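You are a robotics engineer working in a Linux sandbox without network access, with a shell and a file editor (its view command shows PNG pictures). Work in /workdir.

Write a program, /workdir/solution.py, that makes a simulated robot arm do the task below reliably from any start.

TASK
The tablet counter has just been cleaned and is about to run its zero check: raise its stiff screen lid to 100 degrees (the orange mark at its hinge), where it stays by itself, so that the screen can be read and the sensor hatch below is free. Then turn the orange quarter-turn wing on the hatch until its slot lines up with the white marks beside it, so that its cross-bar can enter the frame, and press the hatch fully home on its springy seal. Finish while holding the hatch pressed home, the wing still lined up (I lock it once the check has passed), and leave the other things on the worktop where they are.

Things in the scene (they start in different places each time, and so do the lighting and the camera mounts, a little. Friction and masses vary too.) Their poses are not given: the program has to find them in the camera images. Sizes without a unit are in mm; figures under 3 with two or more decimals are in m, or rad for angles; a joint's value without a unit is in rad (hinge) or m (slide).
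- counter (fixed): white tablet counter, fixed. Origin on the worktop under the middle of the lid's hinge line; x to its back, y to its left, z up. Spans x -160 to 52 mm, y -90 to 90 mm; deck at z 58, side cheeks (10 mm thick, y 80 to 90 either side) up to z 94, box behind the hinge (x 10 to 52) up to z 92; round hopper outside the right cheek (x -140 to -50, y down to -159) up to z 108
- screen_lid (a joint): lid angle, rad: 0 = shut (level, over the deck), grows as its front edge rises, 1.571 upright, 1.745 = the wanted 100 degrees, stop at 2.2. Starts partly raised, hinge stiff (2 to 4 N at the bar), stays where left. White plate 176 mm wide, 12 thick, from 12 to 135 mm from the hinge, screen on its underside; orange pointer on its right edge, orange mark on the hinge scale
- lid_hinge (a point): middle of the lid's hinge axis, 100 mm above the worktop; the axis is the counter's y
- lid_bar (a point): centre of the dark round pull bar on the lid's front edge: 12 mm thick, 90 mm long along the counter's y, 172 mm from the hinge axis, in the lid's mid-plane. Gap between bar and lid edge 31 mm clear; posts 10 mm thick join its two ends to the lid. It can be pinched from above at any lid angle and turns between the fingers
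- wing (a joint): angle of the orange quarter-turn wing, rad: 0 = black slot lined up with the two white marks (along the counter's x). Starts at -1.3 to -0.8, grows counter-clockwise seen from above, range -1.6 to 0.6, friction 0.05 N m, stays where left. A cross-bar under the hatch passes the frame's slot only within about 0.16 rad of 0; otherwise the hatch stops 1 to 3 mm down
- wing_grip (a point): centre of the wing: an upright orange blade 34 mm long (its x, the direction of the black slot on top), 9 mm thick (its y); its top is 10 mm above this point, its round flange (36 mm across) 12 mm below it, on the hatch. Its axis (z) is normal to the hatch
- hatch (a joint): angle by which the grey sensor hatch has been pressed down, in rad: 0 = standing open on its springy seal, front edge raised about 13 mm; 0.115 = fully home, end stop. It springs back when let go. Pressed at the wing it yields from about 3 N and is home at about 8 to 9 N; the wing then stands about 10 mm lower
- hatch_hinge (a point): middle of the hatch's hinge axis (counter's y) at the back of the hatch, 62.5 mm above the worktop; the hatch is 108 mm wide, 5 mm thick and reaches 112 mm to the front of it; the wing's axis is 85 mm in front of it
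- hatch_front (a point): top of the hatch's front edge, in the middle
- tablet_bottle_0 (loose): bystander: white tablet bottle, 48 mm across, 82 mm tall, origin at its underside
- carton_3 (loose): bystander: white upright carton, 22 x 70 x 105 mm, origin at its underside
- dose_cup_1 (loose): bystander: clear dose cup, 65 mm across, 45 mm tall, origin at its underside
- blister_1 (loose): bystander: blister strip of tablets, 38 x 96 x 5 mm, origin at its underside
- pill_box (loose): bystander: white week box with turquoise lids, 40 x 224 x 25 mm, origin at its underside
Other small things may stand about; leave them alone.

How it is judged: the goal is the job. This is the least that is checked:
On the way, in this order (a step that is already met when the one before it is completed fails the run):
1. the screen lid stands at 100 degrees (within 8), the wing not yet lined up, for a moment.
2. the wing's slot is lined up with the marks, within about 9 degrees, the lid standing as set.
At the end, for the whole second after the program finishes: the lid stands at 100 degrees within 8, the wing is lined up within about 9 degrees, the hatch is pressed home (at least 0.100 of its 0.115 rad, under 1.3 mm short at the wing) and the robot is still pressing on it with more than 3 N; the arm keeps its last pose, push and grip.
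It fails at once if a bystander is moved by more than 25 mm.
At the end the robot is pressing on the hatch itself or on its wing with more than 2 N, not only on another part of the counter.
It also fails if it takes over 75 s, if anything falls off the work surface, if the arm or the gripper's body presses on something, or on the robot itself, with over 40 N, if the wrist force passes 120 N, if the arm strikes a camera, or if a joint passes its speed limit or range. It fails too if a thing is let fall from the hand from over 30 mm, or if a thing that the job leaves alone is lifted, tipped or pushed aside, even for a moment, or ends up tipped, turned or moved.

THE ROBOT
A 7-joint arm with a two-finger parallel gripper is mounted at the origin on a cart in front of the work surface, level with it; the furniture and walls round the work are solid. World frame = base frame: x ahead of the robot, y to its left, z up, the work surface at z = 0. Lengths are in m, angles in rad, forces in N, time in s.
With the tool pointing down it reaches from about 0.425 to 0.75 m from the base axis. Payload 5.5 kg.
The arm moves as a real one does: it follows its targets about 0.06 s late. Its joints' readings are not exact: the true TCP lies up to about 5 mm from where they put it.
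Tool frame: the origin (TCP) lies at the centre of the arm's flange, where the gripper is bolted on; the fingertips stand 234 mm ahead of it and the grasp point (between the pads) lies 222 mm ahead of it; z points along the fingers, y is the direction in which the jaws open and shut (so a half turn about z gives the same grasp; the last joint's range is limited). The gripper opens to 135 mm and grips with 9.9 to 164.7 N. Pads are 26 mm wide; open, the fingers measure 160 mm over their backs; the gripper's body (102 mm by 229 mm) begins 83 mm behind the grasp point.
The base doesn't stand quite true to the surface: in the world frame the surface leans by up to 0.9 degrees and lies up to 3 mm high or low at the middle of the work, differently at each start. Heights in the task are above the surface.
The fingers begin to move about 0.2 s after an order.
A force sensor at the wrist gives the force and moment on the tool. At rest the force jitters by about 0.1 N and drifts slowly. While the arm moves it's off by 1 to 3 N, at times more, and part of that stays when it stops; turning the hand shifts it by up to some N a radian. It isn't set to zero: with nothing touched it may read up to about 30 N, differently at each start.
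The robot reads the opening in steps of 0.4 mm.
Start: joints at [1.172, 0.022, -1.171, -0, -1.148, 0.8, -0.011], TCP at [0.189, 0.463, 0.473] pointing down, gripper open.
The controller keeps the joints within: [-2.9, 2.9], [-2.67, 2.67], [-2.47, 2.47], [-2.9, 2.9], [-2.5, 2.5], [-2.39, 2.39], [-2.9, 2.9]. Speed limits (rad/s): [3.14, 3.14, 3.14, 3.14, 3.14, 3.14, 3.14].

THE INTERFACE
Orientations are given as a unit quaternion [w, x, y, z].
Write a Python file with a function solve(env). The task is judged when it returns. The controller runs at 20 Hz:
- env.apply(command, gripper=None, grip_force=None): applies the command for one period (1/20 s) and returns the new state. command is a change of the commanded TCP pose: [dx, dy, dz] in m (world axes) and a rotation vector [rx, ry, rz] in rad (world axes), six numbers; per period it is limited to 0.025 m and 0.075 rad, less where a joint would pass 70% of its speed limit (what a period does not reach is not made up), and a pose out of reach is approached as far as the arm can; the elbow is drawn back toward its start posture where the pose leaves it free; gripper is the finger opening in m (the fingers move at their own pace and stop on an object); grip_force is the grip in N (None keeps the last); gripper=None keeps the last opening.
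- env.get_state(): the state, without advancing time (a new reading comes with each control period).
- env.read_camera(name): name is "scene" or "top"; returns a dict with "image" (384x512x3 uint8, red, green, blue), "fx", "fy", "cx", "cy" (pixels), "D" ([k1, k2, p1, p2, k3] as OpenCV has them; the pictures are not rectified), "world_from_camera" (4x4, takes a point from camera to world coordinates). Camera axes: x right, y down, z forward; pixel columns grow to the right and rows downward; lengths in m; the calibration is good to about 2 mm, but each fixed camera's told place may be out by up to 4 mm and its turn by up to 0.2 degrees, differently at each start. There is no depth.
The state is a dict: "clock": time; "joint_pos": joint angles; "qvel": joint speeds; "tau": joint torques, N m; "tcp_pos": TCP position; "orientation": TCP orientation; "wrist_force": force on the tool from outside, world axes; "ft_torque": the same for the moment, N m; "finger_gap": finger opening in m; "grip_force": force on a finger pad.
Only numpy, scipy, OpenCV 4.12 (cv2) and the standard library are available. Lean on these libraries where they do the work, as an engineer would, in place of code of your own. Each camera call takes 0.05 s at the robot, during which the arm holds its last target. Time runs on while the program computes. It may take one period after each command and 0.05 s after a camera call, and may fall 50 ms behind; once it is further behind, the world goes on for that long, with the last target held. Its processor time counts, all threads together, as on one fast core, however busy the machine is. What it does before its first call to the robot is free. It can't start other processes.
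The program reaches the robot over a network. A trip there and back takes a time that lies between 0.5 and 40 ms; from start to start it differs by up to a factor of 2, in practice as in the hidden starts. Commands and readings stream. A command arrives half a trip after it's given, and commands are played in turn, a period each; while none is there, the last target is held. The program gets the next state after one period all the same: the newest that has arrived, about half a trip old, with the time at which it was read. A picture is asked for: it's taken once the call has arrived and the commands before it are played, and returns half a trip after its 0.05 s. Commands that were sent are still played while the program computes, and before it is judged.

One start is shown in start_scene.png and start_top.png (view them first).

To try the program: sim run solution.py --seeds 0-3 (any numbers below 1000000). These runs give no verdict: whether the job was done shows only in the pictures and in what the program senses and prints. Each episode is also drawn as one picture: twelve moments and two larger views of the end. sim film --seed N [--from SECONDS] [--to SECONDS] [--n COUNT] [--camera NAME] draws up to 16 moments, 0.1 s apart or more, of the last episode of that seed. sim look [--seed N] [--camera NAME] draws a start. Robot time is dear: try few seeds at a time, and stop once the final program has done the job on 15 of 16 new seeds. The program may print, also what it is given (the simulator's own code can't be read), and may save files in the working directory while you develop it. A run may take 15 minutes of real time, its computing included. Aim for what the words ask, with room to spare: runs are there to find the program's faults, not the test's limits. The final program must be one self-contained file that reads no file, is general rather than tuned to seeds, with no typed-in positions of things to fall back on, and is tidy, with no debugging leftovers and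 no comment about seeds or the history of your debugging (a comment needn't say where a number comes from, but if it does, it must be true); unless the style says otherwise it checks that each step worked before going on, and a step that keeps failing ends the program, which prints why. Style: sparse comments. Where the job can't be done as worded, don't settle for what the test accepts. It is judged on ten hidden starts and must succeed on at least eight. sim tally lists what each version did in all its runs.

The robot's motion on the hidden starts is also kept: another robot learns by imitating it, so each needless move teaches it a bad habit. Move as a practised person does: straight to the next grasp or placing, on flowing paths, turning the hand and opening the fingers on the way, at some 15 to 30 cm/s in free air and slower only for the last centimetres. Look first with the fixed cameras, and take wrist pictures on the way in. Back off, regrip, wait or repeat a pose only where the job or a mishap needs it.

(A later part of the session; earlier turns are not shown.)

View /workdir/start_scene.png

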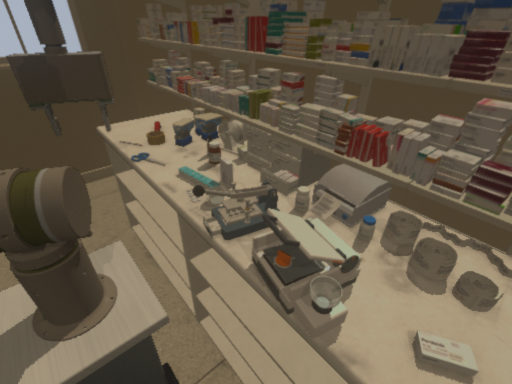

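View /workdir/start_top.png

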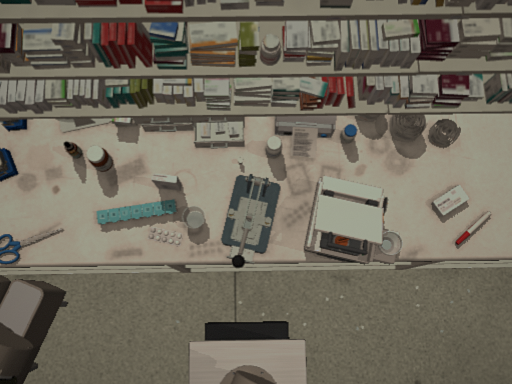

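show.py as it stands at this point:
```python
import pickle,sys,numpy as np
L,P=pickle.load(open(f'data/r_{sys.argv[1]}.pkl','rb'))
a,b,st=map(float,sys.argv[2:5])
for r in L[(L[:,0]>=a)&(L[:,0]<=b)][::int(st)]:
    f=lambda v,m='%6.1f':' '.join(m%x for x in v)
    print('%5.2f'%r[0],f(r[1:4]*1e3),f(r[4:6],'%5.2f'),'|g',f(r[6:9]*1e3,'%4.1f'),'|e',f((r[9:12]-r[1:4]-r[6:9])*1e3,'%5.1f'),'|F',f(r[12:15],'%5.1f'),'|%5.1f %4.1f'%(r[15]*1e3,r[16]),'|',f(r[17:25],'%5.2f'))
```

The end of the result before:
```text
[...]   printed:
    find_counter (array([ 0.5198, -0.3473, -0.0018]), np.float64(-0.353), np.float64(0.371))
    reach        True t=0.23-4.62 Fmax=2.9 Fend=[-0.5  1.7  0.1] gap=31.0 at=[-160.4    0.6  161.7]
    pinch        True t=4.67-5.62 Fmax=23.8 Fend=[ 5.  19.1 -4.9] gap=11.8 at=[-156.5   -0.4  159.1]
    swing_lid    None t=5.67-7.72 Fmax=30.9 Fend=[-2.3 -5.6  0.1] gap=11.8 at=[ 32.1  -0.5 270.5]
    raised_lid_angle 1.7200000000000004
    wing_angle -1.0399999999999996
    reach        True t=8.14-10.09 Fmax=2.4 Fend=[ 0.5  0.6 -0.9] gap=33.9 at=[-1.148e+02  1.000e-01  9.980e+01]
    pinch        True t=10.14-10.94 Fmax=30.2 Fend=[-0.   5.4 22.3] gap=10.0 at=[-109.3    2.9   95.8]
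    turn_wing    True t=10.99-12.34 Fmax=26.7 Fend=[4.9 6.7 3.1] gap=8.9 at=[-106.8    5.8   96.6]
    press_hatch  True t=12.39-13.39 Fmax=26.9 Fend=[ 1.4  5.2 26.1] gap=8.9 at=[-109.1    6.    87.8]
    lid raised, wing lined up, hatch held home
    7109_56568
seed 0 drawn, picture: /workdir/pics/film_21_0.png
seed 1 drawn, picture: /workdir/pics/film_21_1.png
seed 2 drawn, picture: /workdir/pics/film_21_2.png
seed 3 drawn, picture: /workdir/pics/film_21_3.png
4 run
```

```bash
cd /workdir; python3 show.py 7109_56568 4.6 6 1 | cut -c1-125; python3 show.py 7109_56568 10 14 1| cut -c1-125
```

View /workdir/pics/film_21_3.png

```text
 4.62 -160.3    0.0  158.4  0.00 -1.57 |g  0.0  0.0  0.0 |e  -0.2   0.6   3.4 |F  -0.5   1.7   0.1 | 31.0  0.0 | -0.68 -0.08 
 4.67 -160.3    0.0  158.4  0.00 -1.57 |g  0.0  0.0  0.0 |e  -0.1   0.6   1.4 |F  -0.2   1.8  -0.6 | 31.0  0.0 | -0.68 -0.08 
 4.72 -160.3    0.0  158.4  0.00 -1.57 |g  0.0  0.0  0.0 |e  -0.1   0.6   0.5 |F  -0.1   1.9  -0.5 | 31.0  0.0 | -0.68 -0.08 
 4.78 -160.3    0.0  158.4  0.00 -1.57 |g  0.0  0.0  0.0 |e  -0.0   0.6   0.5 |F  -0.2   1.7   0.0 | 31.0  0.0 | -0.68 -0.08 
 4.83 -160.3    0.0  158.4  0.00 -1.57 |g  0.0  0.0  0.0 |e   0.1   0.5   0.5 |F  -0.2   1.8   0.3 | 31.0  0.0 | -0.68 -0.08 
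 4.88 -160.3    0.0  158.4  0.00 -1.57 |g  0.0  0.0  0.0 |e   0.2   0.5   0.5 |F   0.1   0.2  -0.1 | 29.2  0.0 | -0.68 -0.08 
 4.92 -160.3    0.0  158.4  0.00 -1.57 |g  0.0  0.0  0.0 |e   0.3   0.5   0.5 |F   0.1   0.2  -0.3 | 26.2  0.0 | -0.68 -0.08 
 4.97 -160.3    0.0  158.4  0.00 -1.57 |g  0.0  0.0  0.0 |e   0.3   0.5   0.5 |F   0.0   0.0  -0.0 | 22.5  0.0 | -0.68 -0.08 
 5.03 -160.3    0.0  158.4  0.00 -1.57 |g  0.0  0.0  0.0 |e   0.5   0.4   0.5 |F   6.0   0.8  -4.2 | 18.5  4.6 | -0.68 -0.08 
 5.08 -160.3    0.0  158.4  0.00 -1.57 |g  0.1  0.0 -0.0 |e   2.3   0.1   0.6 |F  16.9  14.1  -9.1 | 14.4  7.6 | -0.68 -0.08 
 5.12 -160.3    0.0  158.4  0.00 -1.57 |g  0.6  0.0 -0.0 |e   3.1  -0.3   0.8 |F  13.0  18.4  -7.1 | 11.8 13.5 | -0.68 -0.08 
 5.17 -160.3    0.0  158.4  0.00 -1.57 |g  0.9  0.0 -0.0 |e   2.8  -0.3   0.8 |F  12.0  18.3  -6.1 | 11.8 12.1 | -0.68 -0.08 
 5.22 -160.3    0.0  158.4  0.00 -1.57 |g  1.2  0.0 -0.0 |e   2.5  -0.4   0.8 |F  11.9  18.4  -6.1 | 11.8 12.1 | -0.68 -0.08 
 5.28 -160.3    0.0  158.4  0.00 -1.57 |g  1.5  0.0 -0.0 |e   2.2  -0.3   0.8 |F  12.0  18.6  -6.1 | 11.8 12.1 | -0.68 -0.08 
 5.33 -160.3    0.0  158.4  0.00 -1.57 |g  1.8  0.0 -0.0 |e   1.9  -0.3   0.8 |F  12.1  18.6  -6.2 | 11.8 12.1 | -0.68 -0.08 
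 5.38 -160.3    0.0  158.4  0.00 -1.57 |g  2.1  0.0 -0.0 |e   1.6  -0.3   0.8 |F  10.4  18.7  -6.2 | 11.8 12.1 | -0.68 -0.08 
 5.42 -160.3    0.0  158.4  0.00 -1.57 |g  2.3  0.0 -0.0 |e   1.4  -0.4   0.8 |F   8.3  19.4  -5.7 | 11.8 12.1 | -0.68 -0.08 
 5.47 -160.3    0.0  158.4  0.00 -1.57 |g  2.5  0.0 -0.0 |e   1.2  -0.4   0.8 |F   8.4  19.1  -6.1 | 11.8 12.1 | -0.68 -0.08 
 5.53 -160.3    0.0  158.4  0.00 -1.57 |g  2.7  0.0 -0.0 |e   1.0  -0.4   0.8 |F   8.7  19.2  -5.8 | 11.8 12.1 | -0.68 -0.08 
 5.58 -160.3    0.0  158.4  0.00 -1.57 |g  2.9  0.0 -0.0 |e   0.8  -0.4   0.8 |F   6.5  19.6  -5.6 | 11.8 12.1 | -0.68 -0.08 
 5.62 -160.3    0.0  158.4  0.00 -1.57 |g  3.1  0.0 -0.0 |e   0.7  -0.4   0.8 |F   5.0  19.1  -4.9 | 11.8 12.1 | -0.68 -0.08 
 5.67 -159.8    0.0  159.7  0.00 -1.57 |g  3.2  0.0 -0.0 |e   0.1  -0.4  -0.5 |F   5.2  19.1  -4.9 | 11.8 12.1 | -0.68 -0.08 
 5.72 -158.7    0.0  162.2  0.00 -1.57 |g  3.3  0.5 -0.0 |e  -1.0  -0.9  -2.9 |F   4.0  19.2  -6.4 | 11.8 12.1 | -0.68 -0.08 
 5.78 -157.1    0.0  166.1  0.00 -1.57 |g  3.3  1.0 -0.1 |e  -2.2  -1.5  -5.3 |F   7.1  20.2  -8.0 | 11.8 12.0 | -0.68 -0.07 
 5.83 -154.7    0.0  171.1  0.01 -1.57 |g  3.5  1.5 -0.1 |e  -3.6  -2.1  -7.3 |F   4.9  16.5  -7.5 | 11.8 12.0 | -0.68 -0.07 
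 5.88 -151.5    0.0  177.3  0.01 -1.57 |g  3.7  1.9 -0.2 |e  -5.1  -2.7  -9.0 |F   3.0  15.9  -7.2 | 11.8 12.0 | -0.68 -0.07 
 5.92 -147.9    0.0  183.6  0.02 -1.57 |g  3.7  2.3 -0.2 |e  -6.2  -3.4  -9.7 |F   3.0  18.0  -7.0 | 11.8 12.0 | -0.68 -0.07 
 5.97 -144.1    0.0  189.7  0.03 -1.57 |g  3.8  2.7 -0.3 |e  -7.1  -4.4  -9.5 |F   3.7  18.3  -6.4 | 11.8 12.0 | -0.68 -0.07 
10.04 -114.8    0.0   97.5  0.16 -1.04 |g  0.0  0.0  0.0 |e  -0.3   0.0   4.9 |F   0.2   0.9  -0.7 | 33.9  0.0 | -0.71 -0.14 
10.09 -114.6    0.0   96.1  0.16 -1.04 |g  0.0  0.0  0.0 |e  -0.2   0.1   3.8 |F   0.5   0.6  -0.9 | 33.9  0.0 | -0.71 -0.14 
10.14 -114.6    0.0   96.1  0.16 -1.04 |g  0.0  0.0  0.0 |e   0.0   0.1   1.7 |F   0.2   0.4  -1.3 | 33.9  0.0 | -0.71 -0.13 
10.19 -114.6    0.0   96.1  0.16 -1.04 |g  0.0  0.0  0.0 |e   0.1   0.1   0.7 |F   0.4   0.5  -1.0 | 33.9  0.0 | -0.71 -0.13 
10.24 -114.6    0.0   96.1  0.16 -1.04 |g  0.0  0.0  0.0 |e   0.1   0.0   0.6 |F   0.7   0.3  -0.4 | 33.9  0.0 | -0.71 -0.13 
10.29 -114.6    0.0   96.1  0.16 -1.04 |g  0.0  0.0  0.0 |e   0.2  -0.0   0.6 |F   0.6   0.2  -0.4 | 33.9  0.0 | -0.71 -0.13 
10.34 -114.6    0.0   96.1  0.16 -1.04 |g  0.0  0.0  0.0 |e   0.2  -0.1   0.6 |F  -0.3   0.1  -0.2 | 32.1  0.0 | -0.71 -0.13 
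10.39 -114.6    0.0   96.1  0.16 -1.04 |g  0.0  0.0  0.0 |e   0.3  -0.1   0.7 |F  -0.3   0.2   0.0 | 29.2  0.0 | -0.71 -0.13 
10.44 -114.6    0.0   96.1  0.16 -1.04 |g  0.0  0.0  0.0 |e   0.4  -0.2   0.7 |F  -0.3  -0.0  -0.3 | 25.5  0.0 | -0.71 -0.13 
10.49 -114.6    0.0   96.1  0.16 -1.04 |g  0.0  0.0  0.0 |e   0.9  -0.1   0.8 |F   9.0   9.8  -1.5 | 21.4  6.8 | -0.71 -0.13 
10.54 -114.6    0.0   96.1  0.16 -1.04 |g  0.3  0.2  0.0 |e   1.9   0.1   1.0 |F  17.4  24.2  -4.2 | 17.7 12.3 | -0.71 -0.13 
10.59 -114.6    0.0   96.1  0.16 -1.04 |g  0.8  0.5  0.1 |e   2.1   0.2   1.0 |F  15.7  21.6  -4.9 | 16.2 11.7 | -0.71 -0.13 
10.64 -114.6    0.0   96.1  0.16 -1.04 |g  1.3  0.8  0.2 |e   2.1   0.4   0.8 |F  16.6  20.2  -5.7 | 14.8 11.9 | -0.70 -0.13 
10.69 -114.6    0.0   96.1  0.16 -1.04 |g  1.8  1.1  0.3 |e   2.1   0.6   0.3 |F  17.5  19.2  -4.8 | 12.9 11.9 | -0.70 -0.13 
10.74 -114.6    0.0   96.1  0.16 -1.04 |g  2.3  1.4  0.4 |e   2.1   0.7  -0.1 |F  17.2  18.7   0.3 | 11.4 11.9 | -0.70 -0.13 
10.79 -114.6    0.0   96.1  0.16 -1.04 |g  2.8  1.7  0.5 |e   2.1   0.8  -0.3 |F  15.5  18.5   8.4 | 10.3 12.3 | -0.70 -0.13 
10.84 -114.6    0.0   96.1  0.16 -1.04 |g  3.3  2.0  0.5 |e   1.7   0.8  -0.7 |F   8.5  12.2  17.1 | 10.3 12.4 | -0.70 -0.13 
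10.89 -114.6    0.0   96.1  0.16 -1.04 |g  3.7  2.2  0.6 |e   1.5   0.7  -0.8 |F   3.6   7.6  20.1 | 10.0 12.7 | -0.70 -0.13 
10.94 -114.6    0.0   96.1  0.16 -1.04 |g  3.9  2.3  0.6 |e   1.4   0.6  -0.9 |F  -0.0   5.4  22.3 | 10.0 13.0 | -0.70 -0.13 
10.99 -114.6    0.0   96.1  0.16 -1.03 |g  4.0  2.4  0.6 |e   1.4   0.6  -0.9 |F  -2.7   4.8  23.5 | 10.0 13.2 | -0.70 -0.13 
11.04 -114.6    0.0   96.1  0.16 -1.02 |g  4.0  2.4  1.2 |e   1.5   0.6  -1.5 |F  -7.5   4.3  25.3 | 10.0 13.5 | -0.70 -0.13 
11.09 -114.6    0.0   96.1  0.15 -1.00 |g  3.9  2.4  1.8 |e   1.6   0.5  -2.1 |F  -7.7   7.1  21.6 | 10.0 13.3 | -0.70 -0.13 
11.14 -114.5    0.0   96.1  0.15 -0.98 |g  3.8  2.5  2.4 |e   1.7   0.4  -2.4 |F  -4.0   5.9  14.3 | 10.3 12.8 | -0.70 -0.12 
11.19 -114.5    0.0   96.1  0.14 -0.94 |g  3.8  2.5  2.7 |e   1.8   0.5  -2.6 |F  -1.6   5.7   9.9 | 10.0 12.2 | -0.70 -0.12 
11.24 -114.5    0.0   96.1  0.14 -0.90 |g  3.8  2.6  2.8 |e   1.8   0.5  -2.7 |F  -0.1   5.0   7.6 | 10.0 11.7 | -0.69 -0.11 
11.29 -114.4    0.0   96.1  0.13 -0.85 |g  3.8  2.6  3.0 |e   1.8   0.6  -2.7 |F   1.8   4.4   5.7 | 10.0 11.4 | -0.69 -0.11 
11.34 -114.4    0.0   96.1  0.12 -0.81 |g  3.8  2.6  3.0 |e   1.9   0.7  -2.7 |F   3.6   4.2   6.3 | 10.0 11.4 | -0.69 -0.10 
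11.39 -114.3    0.0   96.1  0.12 -0.76 |g  3.8  2.6  3.1 |e   2.1   0.8  -2.7 |F   3.3   5.2   6.5 | 10.0 11.4 | -0.69 -0.09 
11.44 -114.3    0.0   96.1  0.11 -0.71 |g  3.8  2.7  3.1 |e   2.2   0.8  -2.7 |F   3.1   5.7   6.8 |  9.6 11.5 | -0.68 -0.08 
11.49 -114.2    0.0   96.1  0.10 -0.66 |g  3.8  2.7  3.2 |e   2.3   0.9  -2.7 |F   3.4   5.5   7.1 |  9.6 11.5 | -0.68 -0.07 
11.54 -114.1    0.0   96.1  0.09 -0.62 |g  3.8  2.8  3.3 |e   2.4   1.0  -2.7 |F   3.8   6.2   6.9 |  9.6 11.6 | -0.68 -0.06 
11.59 -114.1    0.0   96.1  0.09 -0.57 |g  3.8  2.8  3.4 |e   2.5   1.0  -2.7 |F   4.3   6.4   6.4 |  9.6 11.6 | -0.67 -0.05 
11.64 -114.0    0.0   96.1  0.08 -0.52 |g  3.8  2.9  3.5 |e   2.6   1.1  -2.7 |F   5.1   6.3   6.0 |  9.2 11.7 | -0.67 -0.05 
11.69 -114.0    0.0   96.1  0.07 -0.47 |g  3.8  3.0  3.5 |e   2.6   1.1  -2.7 |F   4.8   7.2   6.1 |  9.2 11.7 | -0.67 -0.04 
11.74 -113.9    0.0   96.1  0.07 -0.42 |g  3.8  3.1  3.6 |e   2.7   1.2  -2.8 |F   5.0   7.7   5.6 |  9.2 11.7 | -0.67 -0.03 
11.79 -113.9    0.0   96.1  0.06 -0.38 |g  3.9  3.2  3.7 |e   2.7   1.2  -2.8 |F   4.6   7.0   5.5 |  9.2 11.8 | -0.66 -0.02 
11.84 -113.8    0.0   96.1  0.05 -0.33 |g  3.9  3.3  3.7 |e   2.7   1.3  -2.8 |F   5.1   7.7   4.8 |  9.2 11.8 | -0.66 -0.01 
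11.89 -113.8    0.0   96.1  0.04 -0.28 |g  3.9  3.4  3.7 |e   2.7   1.3  -2.8 |F   6.0   7.8   5.1 |  8.9 11.9 | -0.66 -0.00 
11.94 -113.7    0.0   96.1  0.04 -0.23 |g  4.0  3.5  3.8 |e   2.7   1.3  -2.8 |F   5.4   8.1   4.9 |  8.9 11.9 | -0.66  0.01 
11.99 -113.7    0.0   96.1  0.03 -0.19 |g  4.0  3.6  3.8 |e   2.7   1.4  -2.9 |F   5.4   8.1   4.1 |  8.9 11.9 | -0.65  0.02 
12.04 -113.6    0.0   96.1  0.02 -0.14 |g  4.0  3.8  3.8 |e   2.7   1.4  -2.9 |F   5.4   7.6   3.4 |  8.9 12.0 | -0.65  0.03 
12.09 -113.6    0.0   96.1  0.02 -0.10 |g  4.1  3.9  3.8 |e   2.7   1.5  -3.0 |F   5.7   7.6   2.3 |  8.9 12.0 | -0.65  0.03 
12.14 -113.6    0.0   96.1  0.01 -0.06 |g  4.1  4.0  3.8 |e   2.6   1.5  -3.2 |F   5.8   7.8   3.0 |  8.9 12.0 | -0.65  0.04 
12.19 -113.5    0.0   96.1  0.01 -0.04 |g  4.2  4.1  3.8 |e   2.5   1.5  -3.2 |F   5.3   7.3   3.1 |  8.9 12.0 | -0.64  0.05 
12.24 -113.5    0.0   96.1  0.00 -0.02 |g  4.2  4.2  3.8 |e   2.5   1.5  -3.3 |F   5.1   7.4   3.4 |  8.9 12.0 | -0.64  0.06 
12.29 -113.5    0.0   96.1  0.00 -0.01 |g  4.3  4.3  3.8 |e   2.5   1.5  -3.3 |F   4.8   7.4   3.3 |  8.9 12.0 | -0.64  0.06 
12.34 -113.5    0.0   96.1  0.00  0.00 |g  4.3  4.4  3.8 |e   2.4   1.4  -3.3 |F   4.9   6.7   3.1 |  8.9 12.0 | -0.64  0.06 
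12.39 -113.7    0.0   95.1  0.00  0.00 |g  4.3  4.5  3.8 |e   2.7   1.4  -2.3 |F   4.6   7.2   4.2 |  8.9 50.0 | -0.64  0.06 
12.44 -114.0    0.0   94.1  0.00  0.00 |g  4.3  4.6  3.8 |e   2.9   1.3  -1.5 |F   4.5   6.9   4.3 |  8.9 50.0 | -0.64  0.06 
12.49 -114.2    0.0   93.1  0.00  0.00 |g  4.3  4.7  3.8 |e   3.1   1.3  -0.5 |F   4.1   6.9   4.3 |  8.9 50.0 | -0.64  0.06 
12.54 -114.5    0.0   92.1  0.00  0.00 |g  4.4  4.7  3.8 |e   3.4   1.2   0.5 |F   3.3   7.2   4.5 |  8.9 50.0 | -0.64  0.06 
12.59 -114.7    0.0   91.1  0.00  0.00 |g  4.4  4.8  3.8 |e   3.7   1.0   1.5 |F   2.8   7.1   4.7 |  8.9 50.0 | -0.64  0.06 
12.64 -115.0    0.0   90.1  0.00  0.00 |g  4.4  4.9  3.8 |e   3.8   1.0   2.1 |F   6.0   5.9   6.0 |  8.9 50.0 | -0.64  0.06 
12.69 -115.2    0.0   89.1  0.00  0.00 |g  4.4  5.0  3.8 |e   3.7   1.0   2.4 |F   6.9   5.6   8.1 |  8.9 50.0 | -0.64  0.06 
12.74 -115.5    0.0   88.1  0.00  0.00 |g  4.5  5.0  3.8 |e   3.7   0.9   2.6 |F   4.7   5.8  11.3 |  8.9 50.1 | -0.64  0.06 
12.79 -115.7    0.0   87.1  0.00  0.00 |g  4.5  5.1  3.8 |e   3.7   0.9   2.7 |F   4.4   5.4  12.6 |  8.9 50.0 | -0.64  0.06 
12.84 -116.0    0.0   86.1  0.00  0.00 |g  4.5  5.1  3.8 |e   3.7   0.9   2.7 |F   3.6   5.3  12.9 |  8.9 50.1 | -0.64  0.06 
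12.89 -116.2    0.0   85.1  0.00  0.00 |g  4.5  5.2  3.8 |e   3.6   0.8   2.7 |F   3.9   5.0  13.4 |  8.9 50.1 | -0.64  0.06 
12.94 -116.5    0.0   84.1  0.00  0.00 |g  4.5  5.2  3.8 |e   3.5   0.8   2.6 |F   3.9   5.2  14.3 |  8.9 50.1 | -0.64  0.06 
12.99 -116.6    0.0   83.7  0.00  0.00 |g  4.5  5.2  3.8 |e   3.4   0.8   1.9 |F   3.3   4.7  14.4 |  8.9 50.1 | -0.64  0.06 
13.04 -116.7    0.0   83.3  0.00  0.00 |g  4.5  5.3  3.8 |e   3.3   0.8   1.7 |F   3.6   4.4  15.2 |  8.9 50.1 | -0.64  0.06 
13.09 -116.8    0.0   82.9  0.00  0.00 |g  4.5  5.3  3.8 |e   3.3   0.8   1.6 |F   3.4   4.3  15.5 |  8.9 50.1 | -0.64  0.06 
13.14 -116.9    0.0   82.5  0.00  0.00 |g  4.5  5.3  3.8 |e   3.3   0.8   1.7 |F   2.5   4.7  21.2 |  8.9 50.1 | -0.64  0.06 
13.19 -116.9    0.0   82.5  0.00  0.00 |g  4.5  5.3  3.8 |e   3.4   0.7   1.6 |F   1.8   4.9  25.6 |  8.9 50.1 | -0.64  0.06 
13.24 -116.9    0.0   82.5  0.00  0.00 |g  4.5  5.3  3.8 |e   3.3   0.7   1.5 |F   1.3   5.2  26.3 |  8.9 50.1 | -0.64  0.06 
13.29 -116.9    0.0   82.5  0.00  0.00 |g  4.5  5.3  3.8 |e   3.3   0.7   1.5 |F   1.5   5.2  26.4 |  8.9 50.1 | -0.64  0.06 
13.34 -116.9    0.0   82.5  0.00  0.00 |g  4.5  5.3  3.8 |e   3.3   0.7   1.5 |F   1.4   5.1  26.4 |  8.9 50.1 | -0.64  0.06 
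13.39 -116.9    0.0   82.5  0.00  0.00 |g  4.5  5.3  3.8 |e   3.3   0.7   1.5 |F   1.4   5.2  26.1 |  8.9 50.1 | -0.64  0.06
```

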